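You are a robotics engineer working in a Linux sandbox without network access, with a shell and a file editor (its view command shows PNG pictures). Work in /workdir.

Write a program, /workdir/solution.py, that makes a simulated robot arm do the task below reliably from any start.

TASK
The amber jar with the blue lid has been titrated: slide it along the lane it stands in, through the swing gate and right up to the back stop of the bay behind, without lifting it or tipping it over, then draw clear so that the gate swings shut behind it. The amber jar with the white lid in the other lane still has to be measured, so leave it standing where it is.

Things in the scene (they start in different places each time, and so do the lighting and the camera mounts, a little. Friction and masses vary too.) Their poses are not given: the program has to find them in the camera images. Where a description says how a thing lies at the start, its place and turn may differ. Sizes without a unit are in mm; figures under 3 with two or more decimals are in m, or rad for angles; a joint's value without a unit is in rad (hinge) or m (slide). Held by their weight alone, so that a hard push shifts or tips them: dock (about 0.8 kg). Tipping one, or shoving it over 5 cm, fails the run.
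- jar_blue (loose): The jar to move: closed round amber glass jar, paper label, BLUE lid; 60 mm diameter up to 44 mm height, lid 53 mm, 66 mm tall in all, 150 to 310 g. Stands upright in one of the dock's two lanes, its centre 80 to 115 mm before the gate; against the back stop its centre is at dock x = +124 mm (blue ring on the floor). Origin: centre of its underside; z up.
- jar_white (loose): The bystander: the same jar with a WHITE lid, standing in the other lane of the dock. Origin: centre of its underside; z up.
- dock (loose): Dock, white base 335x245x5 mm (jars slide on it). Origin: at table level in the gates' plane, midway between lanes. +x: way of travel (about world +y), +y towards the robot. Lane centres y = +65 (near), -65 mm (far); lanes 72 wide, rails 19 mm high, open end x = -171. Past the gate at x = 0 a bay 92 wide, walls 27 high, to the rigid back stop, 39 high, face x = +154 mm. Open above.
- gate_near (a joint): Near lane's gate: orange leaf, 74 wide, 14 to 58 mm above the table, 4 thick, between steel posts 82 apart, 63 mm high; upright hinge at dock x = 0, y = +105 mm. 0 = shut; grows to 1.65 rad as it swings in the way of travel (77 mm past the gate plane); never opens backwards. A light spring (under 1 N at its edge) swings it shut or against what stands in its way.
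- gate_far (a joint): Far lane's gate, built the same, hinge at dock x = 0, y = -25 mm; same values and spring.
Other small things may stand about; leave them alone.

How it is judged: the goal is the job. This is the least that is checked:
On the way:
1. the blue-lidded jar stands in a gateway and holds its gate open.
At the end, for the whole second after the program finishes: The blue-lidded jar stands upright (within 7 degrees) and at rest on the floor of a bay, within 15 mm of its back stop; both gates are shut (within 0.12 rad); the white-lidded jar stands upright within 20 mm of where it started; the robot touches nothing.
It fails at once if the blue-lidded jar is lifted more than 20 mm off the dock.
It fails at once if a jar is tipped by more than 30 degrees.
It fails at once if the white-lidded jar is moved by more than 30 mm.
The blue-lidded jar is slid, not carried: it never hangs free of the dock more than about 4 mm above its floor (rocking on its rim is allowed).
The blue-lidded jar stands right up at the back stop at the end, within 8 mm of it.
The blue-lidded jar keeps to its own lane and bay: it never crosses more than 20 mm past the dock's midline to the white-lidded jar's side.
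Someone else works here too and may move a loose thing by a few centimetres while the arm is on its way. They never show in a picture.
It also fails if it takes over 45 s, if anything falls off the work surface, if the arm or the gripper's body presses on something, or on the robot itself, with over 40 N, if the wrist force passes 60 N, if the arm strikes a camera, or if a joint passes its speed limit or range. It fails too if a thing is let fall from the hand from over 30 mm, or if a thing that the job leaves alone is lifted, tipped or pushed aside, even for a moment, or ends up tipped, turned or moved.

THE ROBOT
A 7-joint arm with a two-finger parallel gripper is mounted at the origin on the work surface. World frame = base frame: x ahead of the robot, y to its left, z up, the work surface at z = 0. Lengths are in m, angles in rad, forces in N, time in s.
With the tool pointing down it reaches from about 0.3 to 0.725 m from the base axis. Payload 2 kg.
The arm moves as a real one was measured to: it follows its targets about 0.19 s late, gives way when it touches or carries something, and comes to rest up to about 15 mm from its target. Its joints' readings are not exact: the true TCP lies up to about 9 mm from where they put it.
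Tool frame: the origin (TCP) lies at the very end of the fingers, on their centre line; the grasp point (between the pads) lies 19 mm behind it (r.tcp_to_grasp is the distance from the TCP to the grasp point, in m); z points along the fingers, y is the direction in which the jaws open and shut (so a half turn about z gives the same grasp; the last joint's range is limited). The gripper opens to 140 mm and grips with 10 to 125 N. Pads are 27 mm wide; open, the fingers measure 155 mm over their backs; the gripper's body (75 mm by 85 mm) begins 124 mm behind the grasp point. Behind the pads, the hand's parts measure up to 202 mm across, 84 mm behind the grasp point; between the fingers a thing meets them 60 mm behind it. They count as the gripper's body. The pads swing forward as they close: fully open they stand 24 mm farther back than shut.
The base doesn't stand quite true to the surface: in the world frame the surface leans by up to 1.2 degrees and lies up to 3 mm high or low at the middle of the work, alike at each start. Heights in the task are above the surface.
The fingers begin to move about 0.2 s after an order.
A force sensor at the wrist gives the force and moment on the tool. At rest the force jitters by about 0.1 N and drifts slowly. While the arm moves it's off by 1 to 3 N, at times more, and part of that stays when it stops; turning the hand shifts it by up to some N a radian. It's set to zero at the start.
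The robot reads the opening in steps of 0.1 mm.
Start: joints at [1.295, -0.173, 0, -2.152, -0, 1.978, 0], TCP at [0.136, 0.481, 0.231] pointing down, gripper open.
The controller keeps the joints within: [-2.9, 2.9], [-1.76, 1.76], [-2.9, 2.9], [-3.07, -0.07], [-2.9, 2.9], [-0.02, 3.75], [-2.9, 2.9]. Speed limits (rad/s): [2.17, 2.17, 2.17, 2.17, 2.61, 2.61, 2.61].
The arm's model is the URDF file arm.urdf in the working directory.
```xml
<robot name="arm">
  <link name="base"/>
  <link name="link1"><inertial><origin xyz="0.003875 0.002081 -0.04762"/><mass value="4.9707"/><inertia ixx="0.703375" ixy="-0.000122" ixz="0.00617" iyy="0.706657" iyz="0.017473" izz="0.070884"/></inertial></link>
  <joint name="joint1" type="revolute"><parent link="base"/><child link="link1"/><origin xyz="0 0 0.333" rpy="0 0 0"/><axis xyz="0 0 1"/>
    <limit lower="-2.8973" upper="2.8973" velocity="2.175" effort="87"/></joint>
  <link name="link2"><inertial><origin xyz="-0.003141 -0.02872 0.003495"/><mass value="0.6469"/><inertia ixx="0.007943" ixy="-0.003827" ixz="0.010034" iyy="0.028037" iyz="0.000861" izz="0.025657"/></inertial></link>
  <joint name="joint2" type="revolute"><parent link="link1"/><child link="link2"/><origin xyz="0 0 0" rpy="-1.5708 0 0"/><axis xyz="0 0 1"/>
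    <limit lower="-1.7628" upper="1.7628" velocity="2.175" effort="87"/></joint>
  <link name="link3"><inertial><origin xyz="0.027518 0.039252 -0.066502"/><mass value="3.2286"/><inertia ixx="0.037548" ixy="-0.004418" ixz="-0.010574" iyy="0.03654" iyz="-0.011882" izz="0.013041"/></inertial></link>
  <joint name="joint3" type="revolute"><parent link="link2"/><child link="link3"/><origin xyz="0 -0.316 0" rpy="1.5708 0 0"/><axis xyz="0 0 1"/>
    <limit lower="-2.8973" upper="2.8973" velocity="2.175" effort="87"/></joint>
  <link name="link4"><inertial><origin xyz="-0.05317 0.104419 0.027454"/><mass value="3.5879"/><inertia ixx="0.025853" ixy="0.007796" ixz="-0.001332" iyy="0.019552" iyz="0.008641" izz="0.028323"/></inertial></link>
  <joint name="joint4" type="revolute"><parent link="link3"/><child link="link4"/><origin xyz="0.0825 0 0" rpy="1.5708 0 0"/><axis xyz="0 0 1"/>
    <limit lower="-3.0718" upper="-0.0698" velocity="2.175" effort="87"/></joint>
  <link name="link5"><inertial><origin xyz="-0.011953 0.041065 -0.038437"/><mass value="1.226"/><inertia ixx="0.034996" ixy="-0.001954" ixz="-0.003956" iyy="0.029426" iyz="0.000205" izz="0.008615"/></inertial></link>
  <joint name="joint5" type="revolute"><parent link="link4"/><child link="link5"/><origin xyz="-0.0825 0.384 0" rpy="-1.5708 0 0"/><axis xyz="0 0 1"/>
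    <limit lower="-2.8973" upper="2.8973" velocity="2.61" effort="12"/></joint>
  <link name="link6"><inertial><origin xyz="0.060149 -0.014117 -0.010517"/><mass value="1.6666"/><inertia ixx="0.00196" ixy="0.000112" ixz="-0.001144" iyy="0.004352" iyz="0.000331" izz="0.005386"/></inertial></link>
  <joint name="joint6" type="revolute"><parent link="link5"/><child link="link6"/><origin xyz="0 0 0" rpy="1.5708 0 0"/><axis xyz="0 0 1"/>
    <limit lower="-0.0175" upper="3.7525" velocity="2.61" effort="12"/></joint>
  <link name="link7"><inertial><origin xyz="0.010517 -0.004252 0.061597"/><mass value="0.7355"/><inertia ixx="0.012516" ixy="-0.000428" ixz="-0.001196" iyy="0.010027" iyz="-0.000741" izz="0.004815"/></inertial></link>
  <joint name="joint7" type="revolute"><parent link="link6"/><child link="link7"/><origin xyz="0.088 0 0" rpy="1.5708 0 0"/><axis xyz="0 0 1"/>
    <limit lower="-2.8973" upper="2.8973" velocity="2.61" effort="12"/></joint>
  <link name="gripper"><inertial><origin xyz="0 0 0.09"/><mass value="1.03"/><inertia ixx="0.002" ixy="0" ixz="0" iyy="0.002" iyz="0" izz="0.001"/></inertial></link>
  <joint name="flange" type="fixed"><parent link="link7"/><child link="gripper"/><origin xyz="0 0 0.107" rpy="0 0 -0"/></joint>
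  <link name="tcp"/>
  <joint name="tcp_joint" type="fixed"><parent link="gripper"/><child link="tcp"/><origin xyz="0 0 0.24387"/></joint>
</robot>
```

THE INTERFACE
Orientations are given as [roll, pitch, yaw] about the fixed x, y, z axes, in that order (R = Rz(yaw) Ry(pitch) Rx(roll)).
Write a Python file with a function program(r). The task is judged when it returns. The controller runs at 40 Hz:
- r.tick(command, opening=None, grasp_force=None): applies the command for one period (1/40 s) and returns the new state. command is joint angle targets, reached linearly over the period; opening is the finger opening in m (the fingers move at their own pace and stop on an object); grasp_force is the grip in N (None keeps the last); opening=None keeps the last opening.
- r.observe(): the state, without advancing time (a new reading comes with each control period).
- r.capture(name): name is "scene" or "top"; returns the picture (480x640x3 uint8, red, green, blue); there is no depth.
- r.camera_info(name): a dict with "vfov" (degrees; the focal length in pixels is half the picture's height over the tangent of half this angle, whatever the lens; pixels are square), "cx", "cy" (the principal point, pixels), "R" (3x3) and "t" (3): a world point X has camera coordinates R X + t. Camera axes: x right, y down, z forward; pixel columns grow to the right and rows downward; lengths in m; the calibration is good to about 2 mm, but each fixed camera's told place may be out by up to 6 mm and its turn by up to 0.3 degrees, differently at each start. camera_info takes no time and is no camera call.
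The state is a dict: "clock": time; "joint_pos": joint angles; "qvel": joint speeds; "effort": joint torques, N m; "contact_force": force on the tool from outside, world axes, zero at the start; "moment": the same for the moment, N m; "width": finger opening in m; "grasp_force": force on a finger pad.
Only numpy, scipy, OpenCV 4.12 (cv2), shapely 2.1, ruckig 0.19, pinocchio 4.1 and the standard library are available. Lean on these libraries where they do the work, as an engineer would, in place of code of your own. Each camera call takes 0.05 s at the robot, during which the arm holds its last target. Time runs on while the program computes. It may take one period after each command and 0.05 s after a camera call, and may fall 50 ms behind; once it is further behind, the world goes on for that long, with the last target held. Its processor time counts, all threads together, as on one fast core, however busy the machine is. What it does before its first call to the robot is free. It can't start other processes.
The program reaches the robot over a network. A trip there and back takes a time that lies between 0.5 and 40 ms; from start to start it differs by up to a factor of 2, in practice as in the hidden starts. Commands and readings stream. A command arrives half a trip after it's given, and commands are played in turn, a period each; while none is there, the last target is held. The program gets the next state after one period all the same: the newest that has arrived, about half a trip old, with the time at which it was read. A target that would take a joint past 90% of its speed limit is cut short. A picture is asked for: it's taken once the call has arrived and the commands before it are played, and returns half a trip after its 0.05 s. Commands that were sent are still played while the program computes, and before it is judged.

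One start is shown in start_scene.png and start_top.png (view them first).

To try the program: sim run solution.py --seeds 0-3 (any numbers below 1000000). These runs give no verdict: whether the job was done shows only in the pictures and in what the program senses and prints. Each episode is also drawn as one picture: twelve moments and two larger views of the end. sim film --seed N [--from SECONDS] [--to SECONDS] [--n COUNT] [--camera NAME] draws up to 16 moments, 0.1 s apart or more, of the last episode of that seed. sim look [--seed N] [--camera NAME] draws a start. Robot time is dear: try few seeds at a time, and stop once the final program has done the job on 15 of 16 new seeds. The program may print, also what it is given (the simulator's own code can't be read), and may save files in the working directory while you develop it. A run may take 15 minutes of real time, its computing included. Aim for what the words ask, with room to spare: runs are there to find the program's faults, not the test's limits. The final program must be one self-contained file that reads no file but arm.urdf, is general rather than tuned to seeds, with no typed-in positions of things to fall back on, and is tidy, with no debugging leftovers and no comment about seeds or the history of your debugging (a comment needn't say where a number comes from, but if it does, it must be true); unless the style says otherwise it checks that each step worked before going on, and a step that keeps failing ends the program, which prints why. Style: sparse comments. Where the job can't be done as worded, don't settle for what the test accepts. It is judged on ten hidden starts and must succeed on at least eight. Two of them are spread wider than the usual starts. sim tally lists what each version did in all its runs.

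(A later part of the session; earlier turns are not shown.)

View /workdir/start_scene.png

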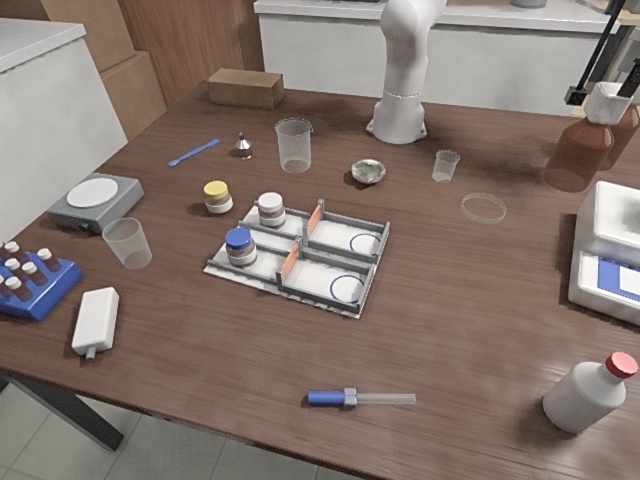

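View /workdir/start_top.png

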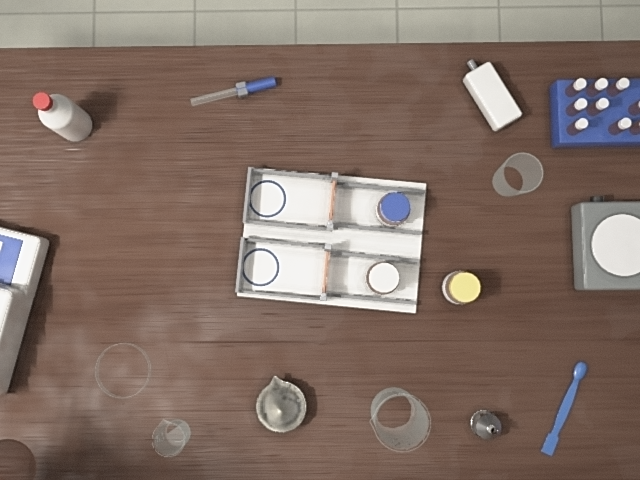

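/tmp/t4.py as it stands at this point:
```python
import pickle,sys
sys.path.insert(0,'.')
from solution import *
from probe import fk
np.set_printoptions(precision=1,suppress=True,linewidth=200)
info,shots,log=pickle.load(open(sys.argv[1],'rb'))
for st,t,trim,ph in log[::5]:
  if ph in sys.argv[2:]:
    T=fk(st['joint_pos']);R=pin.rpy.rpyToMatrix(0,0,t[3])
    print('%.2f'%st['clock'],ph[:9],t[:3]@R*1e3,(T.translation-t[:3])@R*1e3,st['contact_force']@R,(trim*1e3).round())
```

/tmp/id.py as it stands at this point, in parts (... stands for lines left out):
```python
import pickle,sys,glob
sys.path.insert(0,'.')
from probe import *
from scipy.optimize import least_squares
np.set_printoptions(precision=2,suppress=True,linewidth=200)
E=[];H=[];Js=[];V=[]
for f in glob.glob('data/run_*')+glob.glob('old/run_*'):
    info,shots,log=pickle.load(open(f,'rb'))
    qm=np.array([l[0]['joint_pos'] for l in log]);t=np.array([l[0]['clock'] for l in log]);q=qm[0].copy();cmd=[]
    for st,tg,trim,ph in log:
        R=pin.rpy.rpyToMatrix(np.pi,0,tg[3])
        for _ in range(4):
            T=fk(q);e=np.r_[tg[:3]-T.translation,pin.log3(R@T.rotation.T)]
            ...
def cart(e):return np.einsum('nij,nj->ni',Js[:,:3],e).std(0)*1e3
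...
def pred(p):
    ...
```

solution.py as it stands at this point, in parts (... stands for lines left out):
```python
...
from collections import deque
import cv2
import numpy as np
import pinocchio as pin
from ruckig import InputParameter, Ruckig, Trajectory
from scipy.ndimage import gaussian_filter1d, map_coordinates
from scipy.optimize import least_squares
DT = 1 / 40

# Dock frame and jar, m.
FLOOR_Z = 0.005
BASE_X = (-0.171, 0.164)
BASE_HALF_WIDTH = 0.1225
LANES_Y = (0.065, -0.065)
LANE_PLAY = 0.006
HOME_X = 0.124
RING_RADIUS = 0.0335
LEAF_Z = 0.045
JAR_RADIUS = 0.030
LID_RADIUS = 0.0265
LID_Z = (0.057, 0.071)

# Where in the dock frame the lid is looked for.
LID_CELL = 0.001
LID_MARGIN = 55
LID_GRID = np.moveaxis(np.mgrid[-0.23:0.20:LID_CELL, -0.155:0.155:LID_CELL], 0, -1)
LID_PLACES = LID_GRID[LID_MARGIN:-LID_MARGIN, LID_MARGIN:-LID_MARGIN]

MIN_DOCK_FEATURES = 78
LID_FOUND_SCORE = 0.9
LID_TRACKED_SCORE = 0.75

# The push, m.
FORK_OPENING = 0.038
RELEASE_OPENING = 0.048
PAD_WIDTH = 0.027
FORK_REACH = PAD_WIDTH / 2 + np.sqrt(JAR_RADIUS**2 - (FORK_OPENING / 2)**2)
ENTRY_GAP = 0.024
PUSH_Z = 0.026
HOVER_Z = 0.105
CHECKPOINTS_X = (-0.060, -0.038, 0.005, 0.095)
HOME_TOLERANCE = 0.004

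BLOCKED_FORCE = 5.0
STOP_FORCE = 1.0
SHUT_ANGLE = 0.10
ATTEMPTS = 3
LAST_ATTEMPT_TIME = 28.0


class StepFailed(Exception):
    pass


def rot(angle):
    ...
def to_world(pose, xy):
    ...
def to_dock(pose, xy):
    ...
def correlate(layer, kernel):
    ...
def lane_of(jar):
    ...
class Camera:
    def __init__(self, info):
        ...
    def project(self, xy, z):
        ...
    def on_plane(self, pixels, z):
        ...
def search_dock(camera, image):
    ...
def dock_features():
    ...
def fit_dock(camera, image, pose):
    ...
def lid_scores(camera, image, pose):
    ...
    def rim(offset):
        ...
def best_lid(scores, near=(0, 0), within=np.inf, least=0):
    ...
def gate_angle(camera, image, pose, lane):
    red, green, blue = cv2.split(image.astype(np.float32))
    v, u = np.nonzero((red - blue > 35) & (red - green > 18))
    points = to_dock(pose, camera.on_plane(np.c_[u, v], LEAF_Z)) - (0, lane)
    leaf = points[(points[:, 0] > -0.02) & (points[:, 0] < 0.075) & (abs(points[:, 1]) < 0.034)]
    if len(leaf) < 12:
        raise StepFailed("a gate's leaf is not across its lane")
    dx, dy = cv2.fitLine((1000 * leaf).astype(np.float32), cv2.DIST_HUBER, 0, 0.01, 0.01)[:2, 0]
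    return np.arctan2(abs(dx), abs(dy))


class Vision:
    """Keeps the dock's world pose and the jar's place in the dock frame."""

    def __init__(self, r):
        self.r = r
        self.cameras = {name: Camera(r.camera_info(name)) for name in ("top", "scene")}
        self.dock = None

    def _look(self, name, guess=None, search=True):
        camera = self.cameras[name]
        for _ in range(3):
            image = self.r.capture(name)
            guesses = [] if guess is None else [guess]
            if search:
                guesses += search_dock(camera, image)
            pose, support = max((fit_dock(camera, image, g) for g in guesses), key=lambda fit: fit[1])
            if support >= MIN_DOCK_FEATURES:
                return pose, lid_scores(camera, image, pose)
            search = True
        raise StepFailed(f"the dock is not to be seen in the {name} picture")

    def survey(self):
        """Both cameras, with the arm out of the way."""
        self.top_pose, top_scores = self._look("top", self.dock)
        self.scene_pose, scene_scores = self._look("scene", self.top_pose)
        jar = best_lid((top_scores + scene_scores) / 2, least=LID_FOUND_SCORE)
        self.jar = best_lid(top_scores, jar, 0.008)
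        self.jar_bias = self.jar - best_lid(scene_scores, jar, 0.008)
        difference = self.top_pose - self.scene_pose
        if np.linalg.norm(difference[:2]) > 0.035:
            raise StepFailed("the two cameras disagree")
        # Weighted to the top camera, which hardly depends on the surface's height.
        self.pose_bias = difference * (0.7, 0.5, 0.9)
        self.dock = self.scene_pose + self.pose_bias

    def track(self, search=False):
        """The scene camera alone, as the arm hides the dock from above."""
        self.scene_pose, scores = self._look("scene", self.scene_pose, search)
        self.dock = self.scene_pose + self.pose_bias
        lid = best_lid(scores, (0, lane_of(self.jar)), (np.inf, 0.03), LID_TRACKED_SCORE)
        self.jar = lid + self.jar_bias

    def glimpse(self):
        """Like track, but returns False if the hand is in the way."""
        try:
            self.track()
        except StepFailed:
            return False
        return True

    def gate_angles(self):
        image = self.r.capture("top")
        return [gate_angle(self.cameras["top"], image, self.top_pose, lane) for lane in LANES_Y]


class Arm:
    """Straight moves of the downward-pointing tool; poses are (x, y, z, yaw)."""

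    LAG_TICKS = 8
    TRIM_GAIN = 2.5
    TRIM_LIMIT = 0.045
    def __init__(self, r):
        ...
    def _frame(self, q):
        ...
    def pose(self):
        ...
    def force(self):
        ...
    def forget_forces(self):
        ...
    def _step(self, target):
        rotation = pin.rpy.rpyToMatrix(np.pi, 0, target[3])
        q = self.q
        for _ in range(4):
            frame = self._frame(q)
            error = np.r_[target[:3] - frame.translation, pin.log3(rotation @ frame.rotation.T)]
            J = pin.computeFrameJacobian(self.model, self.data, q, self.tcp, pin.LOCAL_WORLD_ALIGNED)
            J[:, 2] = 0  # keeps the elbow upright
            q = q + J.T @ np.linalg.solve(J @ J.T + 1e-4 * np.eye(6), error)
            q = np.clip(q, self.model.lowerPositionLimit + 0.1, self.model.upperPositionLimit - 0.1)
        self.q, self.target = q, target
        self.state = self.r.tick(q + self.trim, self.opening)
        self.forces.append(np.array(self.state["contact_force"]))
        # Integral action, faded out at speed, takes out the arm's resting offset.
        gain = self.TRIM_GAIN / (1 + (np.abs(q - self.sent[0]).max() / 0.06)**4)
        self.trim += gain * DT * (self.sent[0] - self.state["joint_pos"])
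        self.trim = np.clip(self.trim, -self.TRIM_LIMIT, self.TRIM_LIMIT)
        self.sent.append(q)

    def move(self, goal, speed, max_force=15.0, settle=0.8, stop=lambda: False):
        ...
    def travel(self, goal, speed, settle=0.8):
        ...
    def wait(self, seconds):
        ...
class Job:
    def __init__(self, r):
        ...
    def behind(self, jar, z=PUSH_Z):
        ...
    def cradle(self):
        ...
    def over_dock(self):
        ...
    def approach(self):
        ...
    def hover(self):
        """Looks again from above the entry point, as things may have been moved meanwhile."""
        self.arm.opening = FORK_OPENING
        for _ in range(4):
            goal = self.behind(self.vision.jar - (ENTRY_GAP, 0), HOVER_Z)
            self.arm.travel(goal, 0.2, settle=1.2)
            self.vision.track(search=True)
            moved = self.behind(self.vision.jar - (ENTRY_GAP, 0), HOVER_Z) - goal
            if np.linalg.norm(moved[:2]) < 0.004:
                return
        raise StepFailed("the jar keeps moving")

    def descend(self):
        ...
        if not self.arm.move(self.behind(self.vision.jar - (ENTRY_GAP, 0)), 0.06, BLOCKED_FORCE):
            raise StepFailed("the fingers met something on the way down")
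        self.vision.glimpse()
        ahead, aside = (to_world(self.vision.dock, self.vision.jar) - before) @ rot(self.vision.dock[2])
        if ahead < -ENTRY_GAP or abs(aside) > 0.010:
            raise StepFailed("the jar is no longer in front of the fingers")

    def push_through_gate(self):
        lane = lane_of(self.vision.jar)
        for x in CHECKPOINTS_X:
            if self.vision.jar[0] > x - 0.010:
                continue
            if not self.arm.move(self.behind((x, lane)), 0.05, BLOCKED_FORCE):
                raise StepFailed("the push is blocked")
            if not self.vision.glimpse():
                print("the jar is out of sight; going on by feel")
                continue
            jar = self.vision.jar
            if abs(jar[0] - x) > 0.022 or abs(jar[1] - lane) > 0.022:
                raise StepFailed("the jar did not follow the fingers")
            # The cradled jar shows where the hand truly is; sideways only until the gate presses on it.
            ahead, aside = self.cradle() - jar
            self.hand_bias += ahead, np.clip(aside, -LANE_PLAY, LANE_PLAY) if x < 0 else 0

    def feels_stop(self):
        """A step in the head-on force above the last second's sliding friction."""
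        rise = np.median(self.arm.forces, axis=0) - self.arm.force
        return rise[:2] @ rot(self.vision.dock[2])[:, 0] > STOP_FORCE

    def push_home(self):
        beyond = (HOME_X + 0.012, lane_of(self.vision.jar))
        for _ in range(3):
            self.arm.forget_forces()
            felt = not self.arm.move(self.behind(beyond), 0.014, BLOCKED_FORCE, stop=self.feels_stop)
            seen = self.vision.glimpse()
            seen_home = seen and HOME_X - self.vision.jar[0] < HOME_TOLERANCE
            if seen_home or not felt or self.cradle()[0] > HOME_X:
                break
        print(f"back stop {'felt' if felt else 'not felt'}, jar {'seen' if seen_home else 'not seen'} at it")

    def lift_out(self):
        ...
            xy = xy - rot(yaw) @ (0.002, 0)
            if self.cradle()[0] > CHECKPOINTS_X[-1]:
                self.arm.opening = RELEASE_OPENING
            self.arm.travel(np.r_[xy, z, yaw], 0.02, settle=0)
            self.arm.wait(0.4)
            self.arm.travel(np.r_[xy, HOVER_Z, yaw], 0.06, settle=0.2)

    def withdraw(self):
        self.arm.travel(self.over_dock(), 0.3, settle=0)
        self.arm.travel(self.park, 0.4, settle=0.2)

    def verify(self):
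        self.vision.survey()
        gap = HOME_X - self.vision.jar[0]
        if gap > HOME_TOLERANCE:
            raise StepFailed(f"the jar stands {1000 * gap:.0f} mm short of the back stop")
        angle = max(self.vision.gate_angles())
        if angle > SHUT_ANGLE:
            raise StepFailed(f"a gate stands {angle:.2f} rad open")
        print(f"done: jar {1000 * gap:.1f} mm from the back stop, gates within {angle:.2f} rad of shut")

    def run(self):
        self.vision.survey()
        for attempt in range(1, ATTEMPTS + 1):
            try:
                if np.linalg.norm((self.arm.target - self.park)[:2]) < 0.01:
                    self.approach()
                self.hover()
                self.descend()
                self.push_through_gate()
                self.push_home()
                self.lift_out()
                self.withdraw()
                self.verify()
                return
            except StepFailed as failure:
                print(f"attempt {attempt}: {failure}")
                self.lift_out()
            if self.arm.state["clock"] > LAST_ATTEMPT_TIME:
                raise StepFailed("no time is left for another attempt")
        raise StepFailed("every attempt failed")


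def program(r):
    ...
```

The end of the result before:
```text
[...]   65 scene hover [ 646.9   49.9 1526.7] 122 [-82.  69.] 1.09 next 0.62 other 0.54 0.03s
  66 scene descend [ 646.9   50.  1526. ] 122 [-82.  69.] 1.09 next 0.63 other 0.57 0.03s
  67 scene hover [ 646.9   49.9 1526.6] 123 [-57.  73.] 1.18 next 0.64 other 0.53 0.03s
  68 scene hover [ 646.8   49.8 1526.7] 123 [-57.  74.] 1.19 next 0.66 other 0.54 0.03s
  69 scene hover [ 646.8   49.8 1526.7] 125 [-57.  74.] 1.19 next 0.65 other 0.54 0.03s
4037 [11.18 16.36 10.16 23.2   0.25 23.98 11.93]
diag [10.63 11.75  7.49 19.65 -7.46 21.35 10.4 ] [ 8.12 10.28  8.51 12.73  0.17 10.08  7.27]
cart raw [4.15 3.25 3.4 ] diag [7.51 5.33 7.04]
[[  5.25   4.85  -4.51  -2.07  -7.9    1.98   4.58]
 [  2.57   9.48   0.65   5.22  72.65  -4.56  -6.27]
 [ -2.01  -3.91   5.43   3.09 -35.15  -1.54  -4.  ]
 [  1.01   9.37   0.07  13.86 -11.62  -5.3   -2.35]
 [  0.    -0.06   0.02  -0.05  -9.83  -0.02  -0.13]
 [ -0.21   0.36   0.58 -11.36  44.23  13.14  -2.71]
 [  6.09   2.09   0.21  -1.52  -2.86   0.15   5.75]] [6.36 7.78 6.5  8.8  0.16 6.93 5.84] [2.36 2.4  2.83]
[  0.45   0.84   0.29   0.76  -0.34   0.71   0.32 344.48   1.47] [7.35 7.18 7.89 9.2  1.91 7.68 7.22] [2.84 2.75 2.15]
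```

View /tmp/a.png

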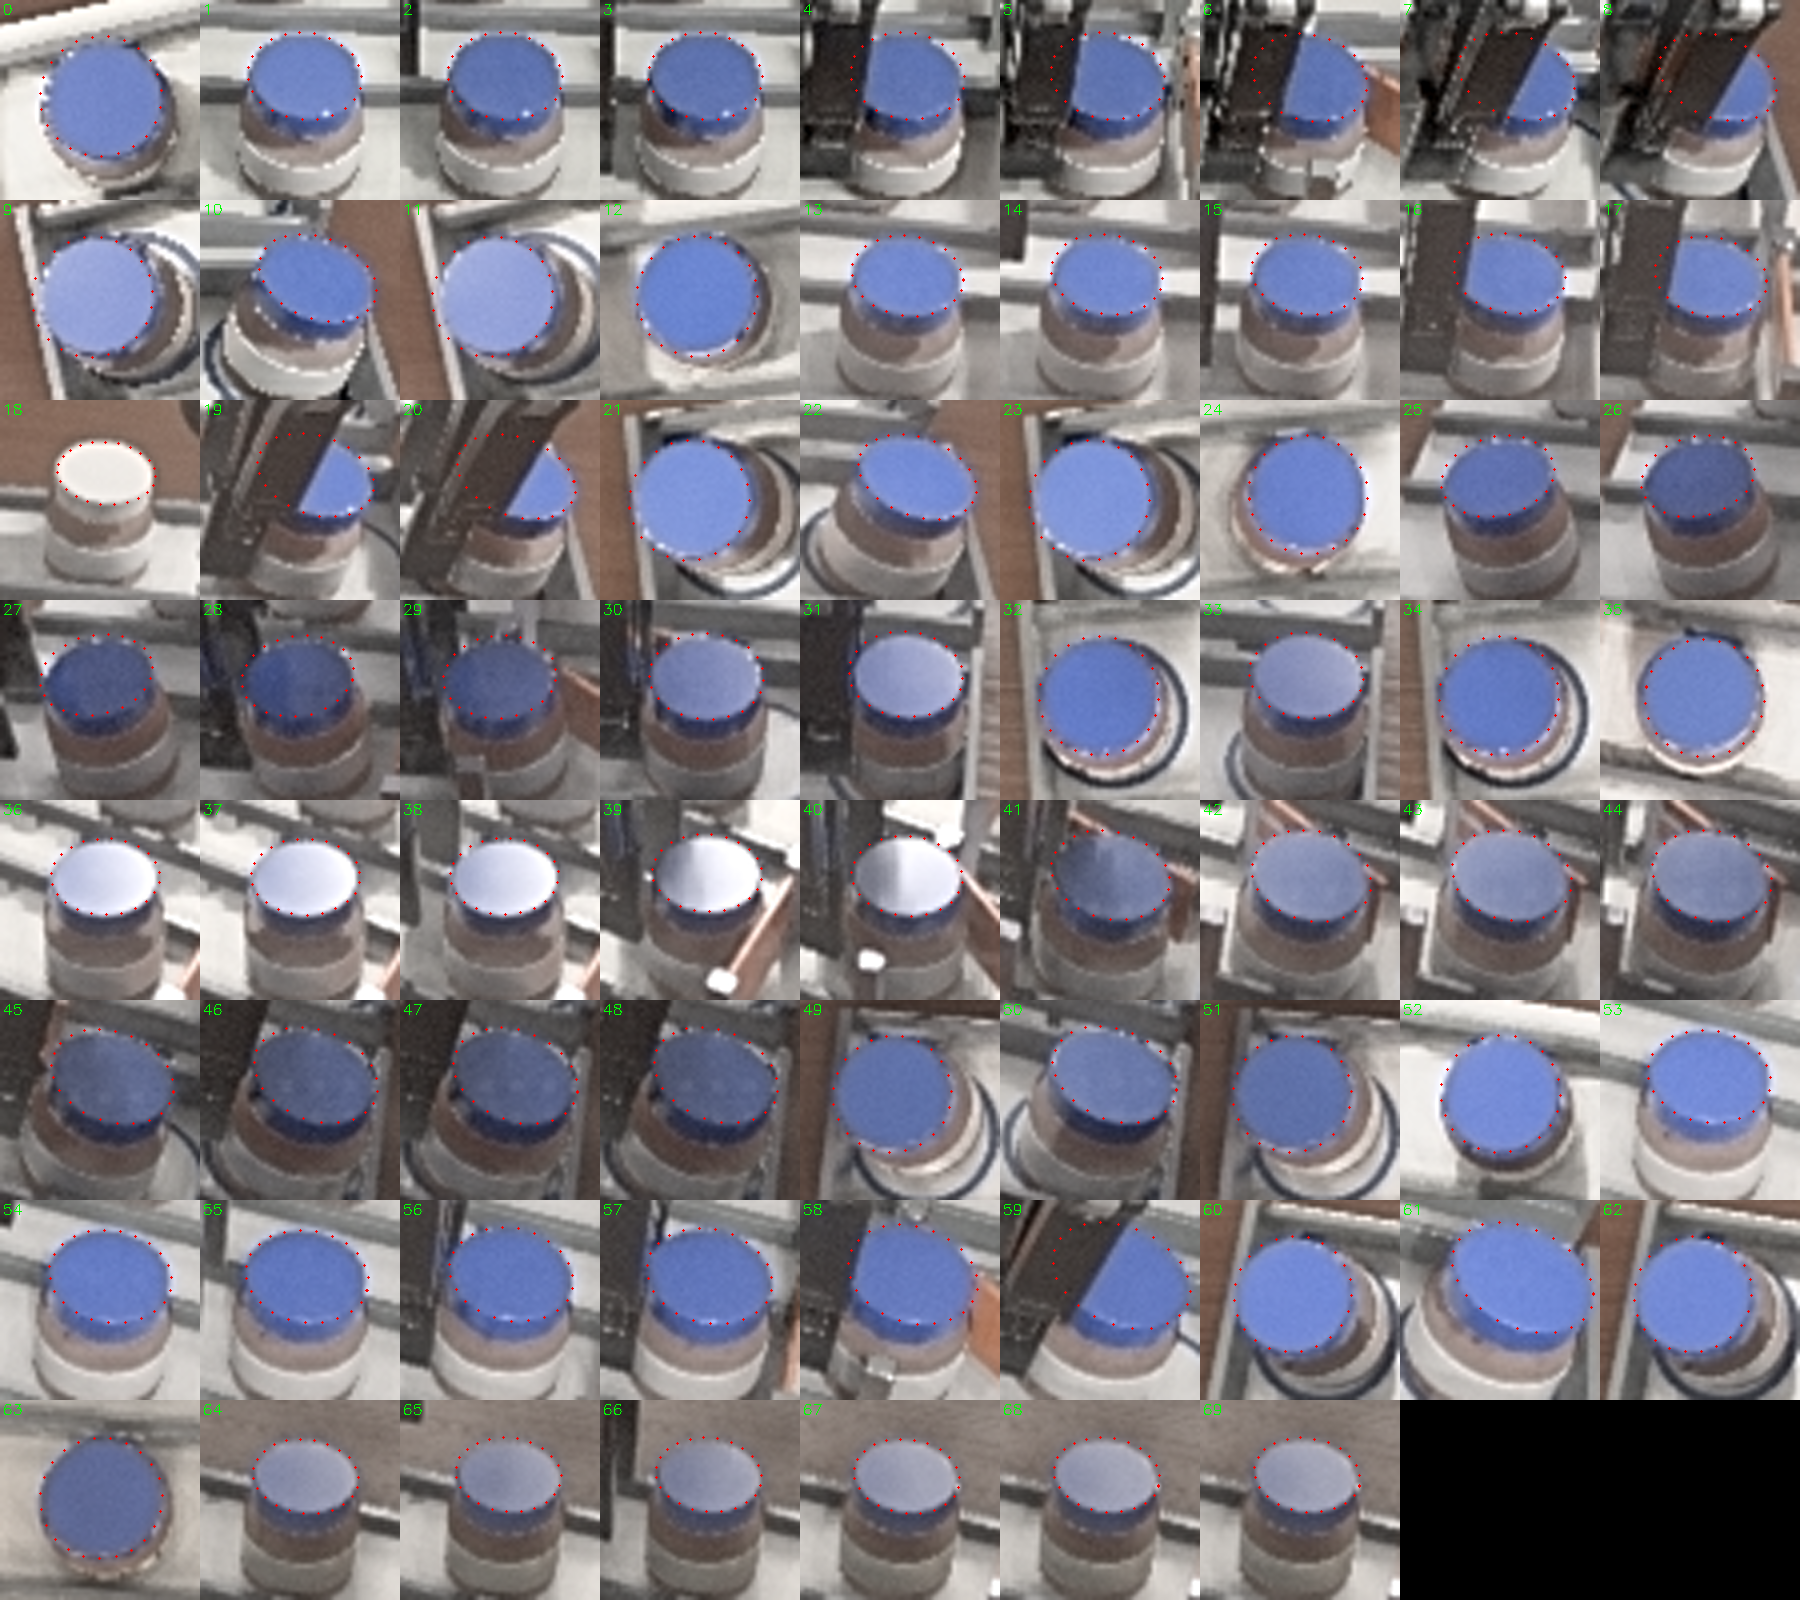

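```bash
cd /workdir; python3 - <<'E'
s=open('solution.py').read()
def rp(a,b):
    global s
    assert a in s,a
    s=s.replace(a,b)
def between(a,b,new):
    global s
    i=s.index(a);j=s.index(b,i);s=s[:i]+new+s[j:]
rp("LID_TRACKED_SCORE = 0.75","LID_TRACKED_SCORE = 0.55")
rp("FORK_OPENING = 0.038","FORK_OPENING = 0.034")
rp("RELEASE_OPENING = 0.048","RELEASE_OPENING = 0.046")
rp("(-0.060, -0.038, 0.005, 0.095)","(-0.075, -0.055, -0.037, -0.015, 0.007, 0.030, 0.055, 0.095)")
rp("HOME_TOLERANCE = 0.004","HOME_TOLERANCE = 0.003\nDOCK_SHIFT_LIMIT = 0.006")
rp("LAST_ATTEMPT_TIME = 28.0","LAST_ATTEMPT_TIME = 25.5")
rp("    TRIM_GAIN = 2.5\n","    POSITION_GAIN = 0.7\n    TRIM_GAIN = 3.0\n")
between("        self.state = self.r.tick","        self.trim = np.clip",'''        # Feedback, faded out at speed, takes out the offsets that joint friction leaves.
        fade = 1 / (1 + (np.abs(q - self.sent[0]).max() / 0.06)**4)
        shortfall = fade * (self.sent[0] - self.state["joint_pos"])
        nudge = np.linalg.pinv(J)[:, :3] @ J[:3] @ shortfall * self.POSITION_GAIN
        nudge = np.clip(nudge, -self.TRIM_LIMIT, self.TRIM_LIMIT)
        self.state = self.r.tick(q + self.trim + nudge, self.opening)
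        self.forces.append(np.array(self.state["contact_force"]))
        self.trim += self.TRIM_GAIN * DT * shortfall
''')
between("    def push_through_gate","    def feels_stop",'''    def push_through_gate(self):
        lane, dock = lane_of(self.vision.jar), self.vision.dock
        for x in CHECKPOINTS_X:
            if self.vision.jar[0] > x - 0.012:
                continue
            free = self.arm.move(self.behind((x, lane)), 0.05, BLOCKED_FORCE, settle=0.3)
            seen = self.vision.glimpse()
            # The dock slides too easily for the force alone to reveal a caught finger.
            caught = not free or np.linalg.norm((self.vision.dock - dock)[:2]) > DOCK_SHIFT_LIMIT
            if seen:
                self.learn_hand_bias(gate_presses=x > -JAR_RADIUS and not caught)
            else:
                print("the jar is out of sight; going on by feel")
            if caught:
                raise StepFailed("the push caught on the dock")

    def learn_hand_bias(self, gate_presses):
        """The cradled jar shows where the hand truly is."""
        ahead, aside = self.cradle() - self.vision.jar
        if max(abs(ahead), abs(aside)) > 0.024:
            raise StepFailed("the jar did not follow the fingers")
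        if gate_presses:  # the leaf can press the jar out of the fork, always towards -y
            aside = min(aside, 0)
        self.hand_bias += ahead, np.clip(aside, -MAX_SIDE_STEP, MAX_SIDE_STEP)

''')
rp("LANE_PLAY = 0.006\n","")
rp("PUSH_Z =","MAX_SIDE_STEP = 0.008\nPUSH_Z =")
rp("""    def withdraw""",'''    def check_home(self):
        gap = HOME_X - self.vision.jar[0]
        if gap > HOME_TOLERANCE:
            raise StepFailed(f"the jar stands {1000 * gap:.0f} mm short of the back stop")

    def withdraw''')
rp('''        self.vision.survey()
        gap = HOME_X - self.vision.jar[0]
        if gap > HOME_TOLERANCE:
            raise StepFailed(f"the jar stands {1000 * gap:.0f} mm short of the back stop")
''','''        self.vision.survey()
        self.check_home()
''')
between('        print(f"done','\n    def run','''        shift = np.linalg.norm((self.vision.dock - first_dock)[:2])
        print(f"done: jar seen at dock x = {1000 * self.vision.jar[0]:.0f} mm, "
              f"gates within {angle:.2f} rad of shut, dock {1000 * shift:.0f} mm from where it stood")
''')
rp("def verify(self):","def verify(self, first_dock):")
rp("self.verify()","self.verify(first_dock)")
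rp("        for attempt in","        first_dock = self.vision.dock\n        for attempt in")
rp("""                self.withdraw()
""","""                if self.vision.glimpse():
                    self.check_home()
                self.withdraw()
""")
open('solution.py','w').write(s)
E
python3 - <<'E'
import pickle,glob,solution as S
from solution import *
D=[]
for f in sorted(glob.glob('data/run_*'))+['old/run_1122834.pkl','old/run_1157083.pkl']:
    info,shots,_=pickle.load(open(f,'rb'))
    for n,im,_,_ in shots[-3:-1]:
        c=Camera(info[n]);D.append((c,im,max((fit_dock(c,im,g) for g in search_dock(c,im)),key=lambda f:f[1])[0]))
for R in(.0265,.0255):
  for z in(.057,.059):
    S.LID_RADIUS=R;S.LID_Z=(z,.071);sc=[lid_scores(*d) for d in D];print(R,z,np.mean([s.max() for s in sc]).round(3),[round(best_lid(s)[0]*1e3) for s in sc])
E
mv data/run_* old/; cat solution.py hooks.py > dev.py; for s in 4 6; do sim run dev.py --seeds $s; done;python3 /tmp/t4.py data/run_1144089.pkl descend push_through_gate push_home lift_out | cut -c1-85
```

```text
0.0265 0.057 1.199 [129, 127, 130, 127, 126, 124, 126, 127, 124, 122, 125, 126]
0.0265 0.059 1.213 [129, 127, 129, 127, 126, 125, 126, 127, 124, 122, 125, 127]
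0.0255 0.057 1.235 [129, 127, 129, 127, 126, 125, 126, 126, 124, 122, 125, 126]
0.0255 0.059 1.244 [129, 127, 129, 127, 126, 125, 126, 126, 124, 122, 126, 126]
seed 4: ran (24.72 s, 1.14 s of it while the program computed)
  peaks (forces smoothed over 0.04 s; joint_speed as a share of its limit): {'wrist_N': 2.89, 'joint_speed': 0.44}
  printed:
    0.0 run survey dock [ 571.   -39.5 1357.2] jar [-58. -61.] cradle [454.2 535.3] z230.7 F [0. 0. 0.] diff [  0.8   3.1 -24.6] [ 0. -1.]
    6.1 hover track dock [ 570.9  -39.4 1357.1] jar [-58. -61.] cradle [-80.7 -61.9] z104.7 F [ 0.4  0.2 -0.2]
    8.0 descend track dock [ 571.1  -39.  1356.3] jar [-59. -61.] cradle [-83.  -60.5] z27.0 F [ 0.5  0.8 -0.2]
    9.2 push_through_gate track dock [ 571.   -39.2 1356.3] jar [-35. -60.] cradle [-38.  -65.7] z26.0 F [ 0.2 -0.3  0.3]
    10.2 push_through_gate track dock [ 570.9  -39.1 1355.9] jar [-14. -60.] cradle [-15.2 -73.4] z27.8 F [ 0.5 -0.5  0.6]
    11.3 push_through_gate track dock [ 570.9  -39.5 1357.2] jar [ 10. -66.] cradle [  9.5 -79.8] z26.3 F [ 0.6 -0.6  0.9]
    12.1 push_through_gate track dock [ 570.9  -39.4 1357.3] jar [ 32. -68.] cradle [ 29.7 -77.7] z25.2 F [ 0.9 -1.2 -0.7]
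    12.9 push_through_gate track dock [ 570.9  -39.4 1357. ] jar [ 58. -77.] cradle [ 52.3 -78.7] z26.3 F [ 0.8 -0.6 -0.2]
    13.9 push_through_gate track dock [ 570.8  -39.6 1357.2] jar [ 93. -79.] cradle [ 88.5 -79.2] z26.5 F [ 0.6 -0.9  0.3]
    16.7 push_home track dock [ 571.   -40.5 1352.9] jar [127. -74.] cradle [123.8 -78. ] z26.1 F [ 0.5 -2.2  0.8]
    back stop felt, jar seen at it
    16.7 push_home push_home dock [ 571.   -40.5 1352.9] jar [127. -74.] cradle [123.8 -78. ] z26.1 F [ 0.5 -2.2  0.8]
    19.0 lift_out track dock [ 570.7  -39.8 1356.8] jar [126. -75.] cradle [120.2 -79.3] z104.9 F [ 0.4 -0.   0.5]
    22.7 verify survey dock [ 570.9  -39.6 1357.5] jar [126. -73.] cradle [457.4 542.4] z268.2 F [-1.   0.8  0.2] diff [  1.    3.6 -23.9] [0. 0.]
    done: jar seen at dock x = 126 mm, gates within 0.01 rad of shut, dock 0 mm from where it stood
    data/run_1144089.pkl
seed 4 drawn, picture: /workdir/pics/film_22_4.png
1 run
seed 6: ran (25.82 s, 1.25 s of it while the program computed)
  peaks (forces smoothed over 0.04 s; joint_speed as a share of its limit): {'wrist_N': 2.85, 'joint_speed': 0.41}
  printed:
    0.0 run survey dock [ 648.8   50.4 1510.2] jar [-81.  66.] cradle [436.6 537.9] z230.7 F [0. 0. 0.] diff [  2.9   0.9 -17.4] [ 0. -2.]
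    6.2 hover track dock [ 648.9   50.4 1510.7] jar [-82.  67.] cradle [-106.    68.3] z105.5 F [-0.5  0.2  0.2]
    8.1 descend track dock [ 648.8   50.5 1510.1] jar [-82.  67.] cradle [-106.4   67.3] z27.4 F [-0.4 -0.2 -0.4]
    9.7 push_through_gate track dock [ 648.8   50.4 1511. ] jar [-50.  71.] cradle [-53.   63.4] z25.8 F [-0.1  0.1  0.1]
    10.6 push_through_gate track dock [ 648.8   50.4 1510.4] jar [-37.  67.] cradle [-38.1  57.5] z29.3 F [-0.4  0.3  0.3]
    11.4 push_through_gate track dock [ 648.9   50.4 1510.6] jar [-13.  64.] cradle [-15.8  54.8] z26.8 F [-0.5 -0.7  0.3]
    12.2 push_through_gate track dock [ 648.8   50.3 1510.8] jar [ 5. 64.] cradle [ 3.3 55. ] z26.7 F [ 0.4 -1.3  0.9]
    13.1 push_through_gate track dock [ 648.9   50.5 1510.9] jar [31. 64.] cradle [29.  54.6] z26.6 F [ 0.6 -1.2  0.9]
    13.9 push_through_gate track dock [ 648.8   50.3 1511.1] jar [58. 61.] cradle [53.2 55.8] z24.9 F [ 0.6 -0.6  0. ]
    15.0 push_through_gate track dock [ 648.9   49.9 1511.6] jar [96. 57.] cradle [89.7 55.7] z26.7 F [-0.1 -0.4  0.2]
    17.8 push_home track dock [ 648.8   49.8 1511.9] jar [128.  66.] cradle [126.7  55.6] z25.9 F [ 0.4 -2.7  0.9]
    back stop felt, jar seen at it
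    17.8 push_home push_home dock [ 648.8   49.8 1511.9] jar [128.  66.] cradle [126.7  55.6] z25.9 F [ 0.4 -2.7  0.9]
    20.1 lift_out track dock [ 648.9   50.3 1510.4] jar [128.  66.] cradle [124.2  55.4] z103.7 F [-0.1  0.5  0.7]
    23.8 verify survey dock [ 648.7   49.5 1510.6] jar [128.  65.] cradle [441.9 541.6] z268.6 F [-1.   0.9 -0. ] diff [  2.8   0.1 -18.3] [ 0. -3.]
    done: jar seen at dock x = 128 mm, gates within 0.00 rad of shut, dock 1 mm from where it stood
    data/run_1108846.pkl
seed 6 drawn, picture: /workdir/pics/film_23_6.png
1 run
6.47 descend [ -37.7 -627.4  103.4] [-0.4 -0.7  1.6] [-0.1 -0.3  0.1] [ 12. -22. -19.
6.60 descend [ -37.7 -627.4   96.6] [-0.6 -0.6  8. ] [ 0.2 -0.4  0.5] [ 15. -23. -20.
6.72 descend [ -37.7 -627.3   89.1] [-0.9 -0.  12.9] [ 0.5 -0.2  0.3] [ 16. -24. -22.
6.85 descend [ -37.7 -627.3   81.6] [-1.2  1.8 15.3] [ 0.3 -0.2  0.1] [ 18. -22. -22.
6.97 descend [ -37.7 -627.3   74.1] [-1.5  3.5 15.5] [-0.1 -1.   0.4] [ 19. -17. -22.
7.10 descend [ -37.7 -627.3   66.6] [-1.5  3.5 13.7] [-0.1  0.2 -0.2] [ 19. -10. -22.
7.22 descend [ -37.7 -627.3   59.1] [-1.4  2.4 11.4] [-0.3 -0.1 -0.1] [ 20.  -5. -22.
7.35 descend [ -37.7 -627.3   51.6] [-1.1  1.6 10.1] [ 0.1 -0.6 -0.1] [ 20.  -2. -21.
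7.47 descend [ -37.7 -627.3   44.1] [-0.8  0.8 10.5] [ 0.3 -0.1  0.3] [ 20.  -1. -21.
7.60 descend [ -37.6 -627.3   36.6] [-0.7  0.  11.8] [ 0.5 -0.3  0.7] [ 20.  -0. -21.
7.72 descend [ -37.6 -627.3   29.2] [-0.7 -0.3 12. ] [ 0.2 -0.7  0.4] [ 20.   0. -20.
7.85 descend [ -37.6 -627.3   26. ] [-0.7  0.1  6.9] [ 0.2 -0.5  0.3] [ 20.   1. -20.
8.04 push_thro [ -37.6 -627.3   26. ] [-0.5  0.7 -2.2] [ 0.3 -0.3 -0.5] [ 20.   1. -1
8.17 push_thro [ -35.  -627.5   26. ] [-3.1  0.9 -3.1] [-0.1 -0.3  0.3] [ 20.   0. -1
8.29 push_thro [ -28.8 -628.1   26. ] [-8.4  1.2 -3. ] [-0.  -0.2  0.1] [ 20.  -2. -1
8.42 push_thro [ -22.5 -628.6   26. ] [-10.9   1.4  -3. ] [-0.5  0.6 -0.2] [ 20.  -3.
8.54 push_thro [ -16.2 -629.2   26. ] [-10.2   1.1  -2.6] [-0.3  0.7 -0.3] [ 21.  -5.
8.67 push_thro [  -9.9 -629.7   26. ] [-8.   0.4 -1.8] [-1.8 -0.7 -0.3] [ 21.  -6. -1
8.79 push_thro [  -3.7 -630.3   26. ] [-7.6  0.2 -1.4] [ 0.1 -0.3 -0.1] [ 20.  -7. -1
8.92 push_thro [   2.6 -630.8   26. ] [-9.   0.5 -1.3] [-0.2 -0.2 -0.5] [ 19.  -8. -1
9.04 push_thro [   7.7 -631.2   26. ] [-9.1  0.5 -1. ] [-0.8  0.1 -0. ] [ 19.  -8. -1
9.17 push_thro [   8.2 -631.3   26. ] [-3.5 -0.4 -0.3] [-0.4  0.1  0.6] [ 19.  -7. -1
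9.36 push_thro [   8.5 -631.4   26. ] [ 1.9 -0.8  0.2] [-0.5 -0.4 -0.4] [ 19.  -6. -1
9.48 push_thro [  13.  -632.7   26. ] [-2.7  0.4  0.2] [-0.2 -0.2  0.2] [ 17.  -5. -1
9.61 push_thro [  19.  -634.5   26. ] [-8.5  1.6  0.7] [-0.6 -0.4 -0.1] [ 16.  -4. -1
9.73 push_thro [  24.8 -636.3   26. ] [-12.3   2.3   1.6] [-1.7 -0.4 -0.9] [ 16.  -2.
9.86 push_thro [  27. -637.   26.] [-8.6  1.6  2.1] [-1.8  0.1 -0.3] [ 17.   2. -13. 
9.98 push_thro [  27. -637.   26.] [-0.9 -0.7  1.9] [-1.9 -0.9  0.9] [ 19.   7. -12. 
10.11 push_thro [  27. -637.   26.] [ 3.  -2.7  1.9] [-0.6 -0.7  0.4] [ 18.  11. -11.
10.30 push_thro [  27.1 -637.    26. ] [ 2.2 -1.9  1.6] [-0.3 -0.6  0.4] [ 16.  14. -
10.43 push_thro [  30.7 -638.1   26. ] [-1.9 -0.1  1.3] [-0.5 -0.5  0.3] [ 13.  15. -
10.55 push_thro [  36.7 -640.    26. ] [-7.9  1.9  1.3] [-0.6 -0.2  0.8] [ 11.  16.  
10.68 push_thro [  42.7 -641.9   26. ] [-13.3   3.2   1.3] [-1.7 -0.3  0.9] [ 10.  17
10.80 push_thro [  48.6 -643.8   26. ] [-15.    2.4   1.3] [-2.8 -1.4  0.7] [ 12.  18
10.93 push_thro [  51.1 -644.6   26. ] [-8.9  0.5  1.3] [-2. -1.  1.] [ 14.  18.  -5.
11.05 push_thro [  51.1 -644.6   26. ] [ 0.3 -1.4  1.4] [ 0.  -0.7  2. ] [ 15.  18.  
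11.18 push_thro [  51.1 -644.6   26. ] [ 3.6 -1.8  1.1] [-0.5 -1.1  1.7] [ 13.  18.  
11.37 push_thro [  51.1 -644.6   26. ] [ 2.9 -0.8 -0.7] [0.1 0.1 0.4] [  9.  17.  -1.
11.49 push_thro [  53.6 -644.6   26. ] [-0.3 -0.  -1.9] [ 0.1 -0.8 -0. ] [  6.  15.  
11.62 push_thro [  59.6 -644.8   26. ] [-6.6  0.2 -2. ] [-0.2 -0.7 -0.1] [  3.  13.  
11.74 push_thro [  65.6 -644.9   26. ] [-12.3   0.2  -1.9] [-1.  -1.3 -0.9] [  2.  10
11.87 push_thro [  71.5 -645.    26. ] [-14.3   0.4  -1.7] [-2.1 -1.1 -1.1] [  4.   9
11.99 push_thro [  73.7 -645.1   26. ] [-6.8  0.8 -1.2] [-1.4 -1.8 -0.5] [  7.   8.  
12.18 push_thro [  73.8 -645.1   26. ] [ 7.7  1.2 -0.2] [ 0.8 -0.7 -0.3] [  9.   7.  
12.31 push_thro [  77.4 -645.1   26. ] [ 5.   1.2 -0.1] [ 0.2 -0.1 -0. ] [  6.   7.  
12.43 push_thro [  83.7 -645.1   26. ] [-3.   1.3 -0.1] [-0.5 -0.1 -0. ] [  4.   8.  
12.56 push_thro [  89.9 -645.1   26. ] [-9.4  1.   0.2] [-0.5 -0.4 -0.7] [  3.   8.  
12.68 push_thro [  95.6 -645.1   26. ] [-12.8   0.4   0.2] [-1.1 -1.3 -0.3] [  6.   9
12.81 push_thro [  96.9 -645.1   26. ] [-6.3 -0.   0.3] [-1.  -1.2 -0.2] [ 11.  10.  
12.99 push_thro [  97.  -645.1   26. ] [5.4 0.6 0.4] [ 0.2 -0.8  0.1] [ 14.  11.  -9.
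13.12 push_thro [ 100.7 -645.1   26. ] [2.6 1.  0.4] [ 0.5 -0.1 -0.3] [ 12.  11. -11.
13.24 push_thro [ 107.  -645.1   26. ] [-6.1  0.9  0.2] [ 0.1 -0.   0.1] [ 10.  12. -
13.37 push_thro [ 113.3 -645.1   26. ] [-12.2   0.4   0.3] [0.1 0.  0.2] [ 10.  12. -
13.49 push_thro [ 119.5 -645.1   26. ] [-14.2  -0.1   0.3] [-1.5 -0.6  0.3] [ 12.  13
13.62 push_thro [ 125.8 -645.1   26. ] [-11.7  -0.5   0.4] [-0.8  0.1 -0.3] [ 15.  14
13.74 push_thro [ 131.8 -645.    26. ] [-8.3 -0.6  0.5] [-1.6 -0.6  0.4] [ 17.  14. -
13.87 push_thro [ 133.6 -645.    26. ] [-3.3 -0.4  0.5] [-0.9 -0.6 -0.1] [ 17.  14. -
14.05 push_home [ 133.8 -645.    26. ] [ 0.1 -0.4  0.6] [-1.  -0.7  0.8] [ 17.  15. -
14.18 push_home [ 135.4 -645.    26. ] [-1.5 -0.4  0.4] [-0.8 -0.9  0.8] [ 17.  15. -
14.30 push_home [ 137.1 -645.    26. ] [-3.2 -0.4  0.4] [-1.4 -0.6  0.6] [ 17.  15. -
14.43 push_home [ 138.8 -645.    26. ] [-4.3 -0.4  0.3] [-1.6 -1.   1. ] [ 18.  15. -
14.55 push_home [ 140.6 -645.    26. ] [-3.9 -0.5  0.4] [-1.4 -0.7  1.2] [ 19.  15. -
14.68 push_home [ 142.3 -645.    26. ] [-2.4 -0.4  0.4] [-0.9 -0.5  0.8] [ 20.  15. -
14.80 push_home [ 144.1 -645.    26. ] [-1.5 -0.1  0.2] [-1.5 -0.8  1.2] [ 20.  15. -
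14.93 push_home [ 145.8 -645.    26. ] [-1.9  0.1  0.1] [-1.2 -0.8  0.7] [ 19.  15. -
15.05 push_home [ 147.6 -645.    26. ] [-2.9 -0.   0.1] [-1.7 -0.8  0.6] [ 19.  16. -
15.18 push_home [ 149.3 -645.    26. ] [-3.3 -0.1  0.1] [-1.3 -0.7  0.4] [ 20.  16. -
15.30 push_home [ 151. -645.   26.] [-2.7 -0.1  0.1] [-0.9 -1.   0.6] [ 20.  16. -15.
15.43 push_home [ 152.8 -645.    26. ] [-1.9  0.   0.1] [-0.9 -0.5  1.2] [ 20.  16. -
15.55 push_home [ 154.5 -645.    26. ] [-1.7  0.1 -0. ] [-1.3 -0.8  0.7] [ 20.  16. -
15.68 push_home [ 156.3 -645.    26. ] [-2.2  0.1 -0.1] [-1.1 -0.6  1. ] [ 20.  16. -
15.80 push_home [ 158. -645.   26.] [-2.6  0.1 -0.1] [-0.9 -0.4  0.9] [ 20.  16. -15.
15.93 push_home [ 159.8 -645.    26. ] [-2.5  0.1 -0.1] [-1.2 -0.9  0.8] [ 20.  16. -
16.05 push_home [ 161.5 -645.    26. ] [-2.1  0.1 -0.1] [-1.2 -0.2  0.4] [ 20.  16. -
16.18 push_home [ 163.3 -645.    26. ] [-1.9  0.1 -0. ] [-1.  -0.1  0.5] [ 20.  15. -
16.30 push_home [ 165. -645.   26.] [-2.2  0.1 -0. ] [-1.4 -0.3  0.4] [ 20.  15. -16.
16.43 push_home [ 166.7 -645.    26. ] [-2.5  0.  -0. ] [-1.1 -0.4  0.9] [ 20.  15. -
16.55 push_home [ 168.5 -645.    26. ] [-2.6  0.   0. ] [-1.3 -0.8  0.7] [ 20.  16. -
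16.68 push_home [ 170.2 -645.    26. ] [-3.5  0.   0.1] [-2.3 -0.8  0.9] [ 21.  16. -
16.86 lift_out [ 166.  -645.    26.1] [ 0.6 -0.1 -0. ] [-1.1 -0.8  1.1] [ 20.  15. -1
16.98 lift_out [ 164.7 -645.    26.1] [ 1.9 -0.1 -0. ] [-0.1 -0.9  0.2] [ 20.  15. -1
17.11 lift_out [ 164.7 -645.    26.1] [ 1.9  0.1 -0.5] [ 0.5 -0.5  0.3] [ 19.  14. -1
17.23 lift_out [ 164.7 -645.    26.1] [ 1.9  0.1 -0.6] [ 0.4 -0.6  0.6] [ 18.  13. -1
17.36 lift_out [ 164.7 -645.    26.1] [ 1.9  0.1 -0.6] [ 0.6 -0.5  0.6] [ 16.  12. -1
17.48 lift_out [ 164.7 -645.    26.4] [ 1.9  0.1 -0.9] [ 0.5 -0.6  0.6] [ 14.  10. -1
17.61 lift_out [ 164.7 -645.    31.5] [ 1.8  0.1 -6. ] [ 0.7 -0.6  0.6] [ 13.   9. -1
17.73 lift_out [ 164.7 -645.    39. ] [  1.6  -0.7 -12.9] [ 0.2 -0.8 -0.3] [ 11.   7.
17.86 lift_out [ 164.7 -645.    46.5] [  0.9  -2.8 -17.7] [ 0.  -0.5 -0.4] [  9.   4.
17.98 lift_out [ 164.7 -645.    54. ] [  0.3  -3.6 -18.1] [ 0.1 -1.  -1.2] [  8.  -3.
18.11 lift_out [ 164.7 -645.    61.5] [ -0.   -3.1 -14.2] [ 0.4 -1.8 -0.3] [  6. -10.
18.23 lift_out [ 164.7 -645.    69. ] [-0.3 -2.  -9.7] [-0.1 -1.5 -0.6] [  5. -14.  -
18.36 lift_out [ 164.7 -645.    76.5] [-0.8 -0.2 -8.2] [-0.6 -0.5 -0.6] [  3. -14.  -
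18.48 lift_out [ 164.7 -645.    84. ] [ -1.1   1.1 -10.1] [ 0.3 -0.  -0.1] [  2. -12.
18.61 lift_out [ 164.7 -645.    91.5] [ -1.1   1.1 -12.4] [ 0.  -0.  -0.3] [  0. -11.
18.73 lift_out [ 164.7 -645.    99. ] [ -0.8   0.3 -12.8] [ 0.  -0.5 -0.1] [ -1. -12.
18.86 lift_out [ 164.7 -645.   104.5] [-0.6 -0.5 -9.4] [-0.4  0.1 -0.2] [ -3. -13.   
18.98 lift_out [ 164.7 -645.   105. ] [-0.6 -0.6 -1.4] [-0.2 -0.5  0.6] [ -4. -15.
```

```bash
cd /workdir; python3 - <<'E'
s=open('solution.py').read()
def rp(a,b):
    global s
    assert a in s,a
    s=s.replace(a,b)
rp("POSITION_GAIN = 0.7","POSITION_GAIN = 0.55")
rp("TRIM_GAIN = 3.0","TRIM_GAIN = 2.5")
rp("LID_Z = (0.057,","LID_Z = (0.059,")
rp("BLOCKED_FORCE, settle=0.3)\n","BLOCKED_FORCE, settle=0)\n            self.arm.wait(0.3)\n")
rp("HOME_X + 0.012","HOME_X + 0.015")
rp("""                return
        raise StepFailed("the jar keeps""","""                return
            print(f"the jar has moved {1000 * np.linalg.norm(moved[:2]):.0f} mm; following it")
        raise StepFailed("the jar keeps""")
open('solution.py','w').write(s)
E
cat solution.py hooks.py > dev.py; cp dev.py dev2.py
cat >> dev.py <<'E'
_a=Job.approach
def _stale(self):
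    v=self.vision;d=np.array([.025,-.02,.06]);v.scene_pose=v.scene_pose+d;v.dock=v.dock+d;v.jar=v.jar+(.03,0);_a(self)
Job.approach=_stale
E
cat >> dev2.py <<'E'
_l=Job.learn_hand_bias;_n=[0]
def _off(self,gate_presses):
    _l(self,gate_presses)
    if self.vision.jar[0]>0 and not _n[0]:_n[0]=1;self.hand_bias[1]+=.016
Job.learn_hand_bias=_off
E
sim run dev.py --seeds 21; sim run dev2.py --seeds 28
```

```text
seed 21: ran (29.48 s, 1.43 s of it while the program computed)
  peaks (forces smoothed over 0.04 s; joint_speed as a share of its limit): {'wrist_N': 2.77, 'joint_speed': 0.49}
  printed:
    0.0 run survey dock [ 682.7   61.1 1365.6] jar [-94.  69.] cradle [337.5 620.7] z230.7 F [0. 0. 0.] diff [ 11.7   8.6 -20.8] [-3. -1.]
    6.2 hover track dock [ 682.7   61.2 1365.6] jar [-94.  69.] cradle [-105.1   34.7] z104.6 F [-0.3  0.3  0.1]
    the jar has moved 38 mm; following it
    8.4 hover track dock [ 682.7   61.1 1365.6] jar [-94.  69.] cradle [-118.7   71.8] z106.2 F [0.3 0.  0. ]
    10.3 descend track dock [ 682.7   61.1 1365.4] jar [-94.  69.] cradle [-117.7   69.3] z26.8 F [ 0.1 -0.7 -0.1]
    11.7 push_through_gate track dock [ 682.8   61.2 1365.3] jar [-68.  69.] cradle [-72.8  63.3] z26.5 F [-0.1 -0.   0.3]
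    12.6 push_through_gate track dock [ 682.8   61.2 1365.5] jar [-52.  63.] cradle [-56.3  57.9] z25.7 F [0.2 0.1 0.3]
    13.6 push_through_gate track dock [ 682.7   61.2 1365.4] jar [-34.  65.] cradle [-38.4  60.3] z26.0 F [ 0.1  0.1 -0.2]
    14.6 push_through_gate track dock [ 682.7   61.2 1365.2] jar [-14.  65.] cradle [-17.7  59.9] z26.4 F [ 0.2 -0.3  0.6]
    15.6 push_through_gate track dock [ 682.7   61.2 1365.3] jar [12. 64.] cradle [ 8.4 59.1] z26.5 F [ 0.9 -0.4  0.7]
    16.6 push_through_gate track dock [ 682.7   61.2 1365.4] jar [36. 64.] cradle [30.9 60.6] z26.2 F [ 0.6 -0.4  0.8]
    17.7 push_through_gate track dock [ 682.7   61.1 1365.5] jar [63. 56.] cradle [54.2 61.1] z25.3 F [ 0.3  0.1 -0.1]
    19.0 push_through_gate track dock [ 682.8   61.1 1365.4] jar [96. 51.] cradle [86.8 59.4] z26.4 F [ 0.3 -1.1  1. ]
    21.4 push_home track dock [ 682.7   60.9 1365.2] jar [125.  55.] cradle [116.4  60.1] z26.1 F [ 0.  -2.5  1.1]
    back stop felt, jar seen at it
    21.4 push_home push_home dock [ 682.7   60.9 1365.2] jar [125.  55.] cradle [116.4  60.1] z26.1 F [ 0.  -2.5  1.1]
    23.8 lift_out track dock [ 682.7   61.  1365.4] jar [125.  52.] cradle [114.8  59.9] z104.0 F [-0.2  0.   0.3]
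    27.5 verify survey dock [ 682.1   59.4 1367.7] jar [130.  52.] cradle [341.6 623.4] z269.5 F [-0.6  0.2 -0.1] diff [ 10.8   5.5 -18.2] [ 2. -1.]
    done: jar seen at dock x = 130 mm, gates within 0.02 rad of shut, dock 2 mm from where it stood
    data/run_1174553.pkl
seed 21 drawn, picture: /workdir/pics/film_24_21.png
1 run
seed 28: ran (27.9 s, 1.3 s of it while the program computed)
  peaks (forces smoothed over 0.04 s; joint_speed as a share of its limit): {'wrist_N': 4.75, 'joint_speed': 0.41}
  printed:
    0.0 run survey dock [ 614.5   63.4 1342.7] jar [-108.  -65.] cradle [336.4 560.5] z230.7 F [0. 0. 0.] diff [  0.4  -0.5 -12.6] [ 0. -1.]
    6.2 hover track dock [ 614.6   63.4 1342.9] jar [-108.  -65.] cradle [-132.2  -67.1] z104.6 F [ 0.2 -0.1  0.1]
    8.0 descend track dock [ 614.6   63.7 1343.3] jar [-108.  -65.] cradle [-132.9  -64.1] z27.0 F [-0.4 -0.5  0. ]
    9.8 push_through_gate track dock [ 614.5   63.2 1343.6] jar [-63. -59.] cradle [-72.8 -66.4] z27.3 F [0.  0.2 0. ]
    10.9 push_through_gate track dock [ 614.6   63.3 1342.9] jar [-39. -61.] cradle [-45.  -72.6] z26.1 F [-0.3 -0.4  0.6]
    12.0 push_through_gate track dock [ 614.6   63.4 1342.7] jar [-14. -66.] cradle [-19.3 -77.2] z25.8 F [-0.4 -0.6  0.1]
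    13.0 push_through_gate track dock [ 614.6   63.4 1342.6] jar [ 12. -67.] cradle [  5.5 -77.8] z26.0 F [ 0.6 -0.6 -0.1]
    14.1 push_through_gate track dock [ 611.6   65.7 1345.7] jar [ 38. -66.] cradle [ 26.2 -64.7] z24.8 F [ 3.6 -0.  -0.3]
    15.2 push_through_gate track dock [ 608.9   75.5 1365. ] jar [ 39. -69.] cradle [ 27.3 -65. ] z25.1 F [2.5 1.1 0.3]
    attempt 1: the push caught on the dock
    19.2 hover track dock [ 608.9   75.5 1364.9] jar [ 34. -80.] cradle [  2.2 -63.2] z105.5 F [ 0.1 -0.   0.1]
    the jar has moved 12 mm; following it
    20.6 hover track dock [ 608.9   75.5 1364.9] jar [ 34. -80.] cradle [ -2.4 -75. ] z104.7 F [ 0.  -0.2 -0.1]
    22.5 descend track dock [ 608.9   75.5 1365. ] jar [ 34. -80.] cradle [ -2.2 -75.6] z26.4 F [ 0.2 -0.3 -0. ]
    24.0 push_through_gate track dock [ 606.9   94.1 1399.8] jar [ 41. -82.] cradle [ 26.3 -67.7] z24.1 F [ 0.9 -3.1 -1.7]
    attempt 2: the push caught on the dock
    stopped: no time is left for another attempt
    data/run_1149898.pkl
seed 28 drawn, picture: /workdir/pics/film_25_28.png
1 run
```

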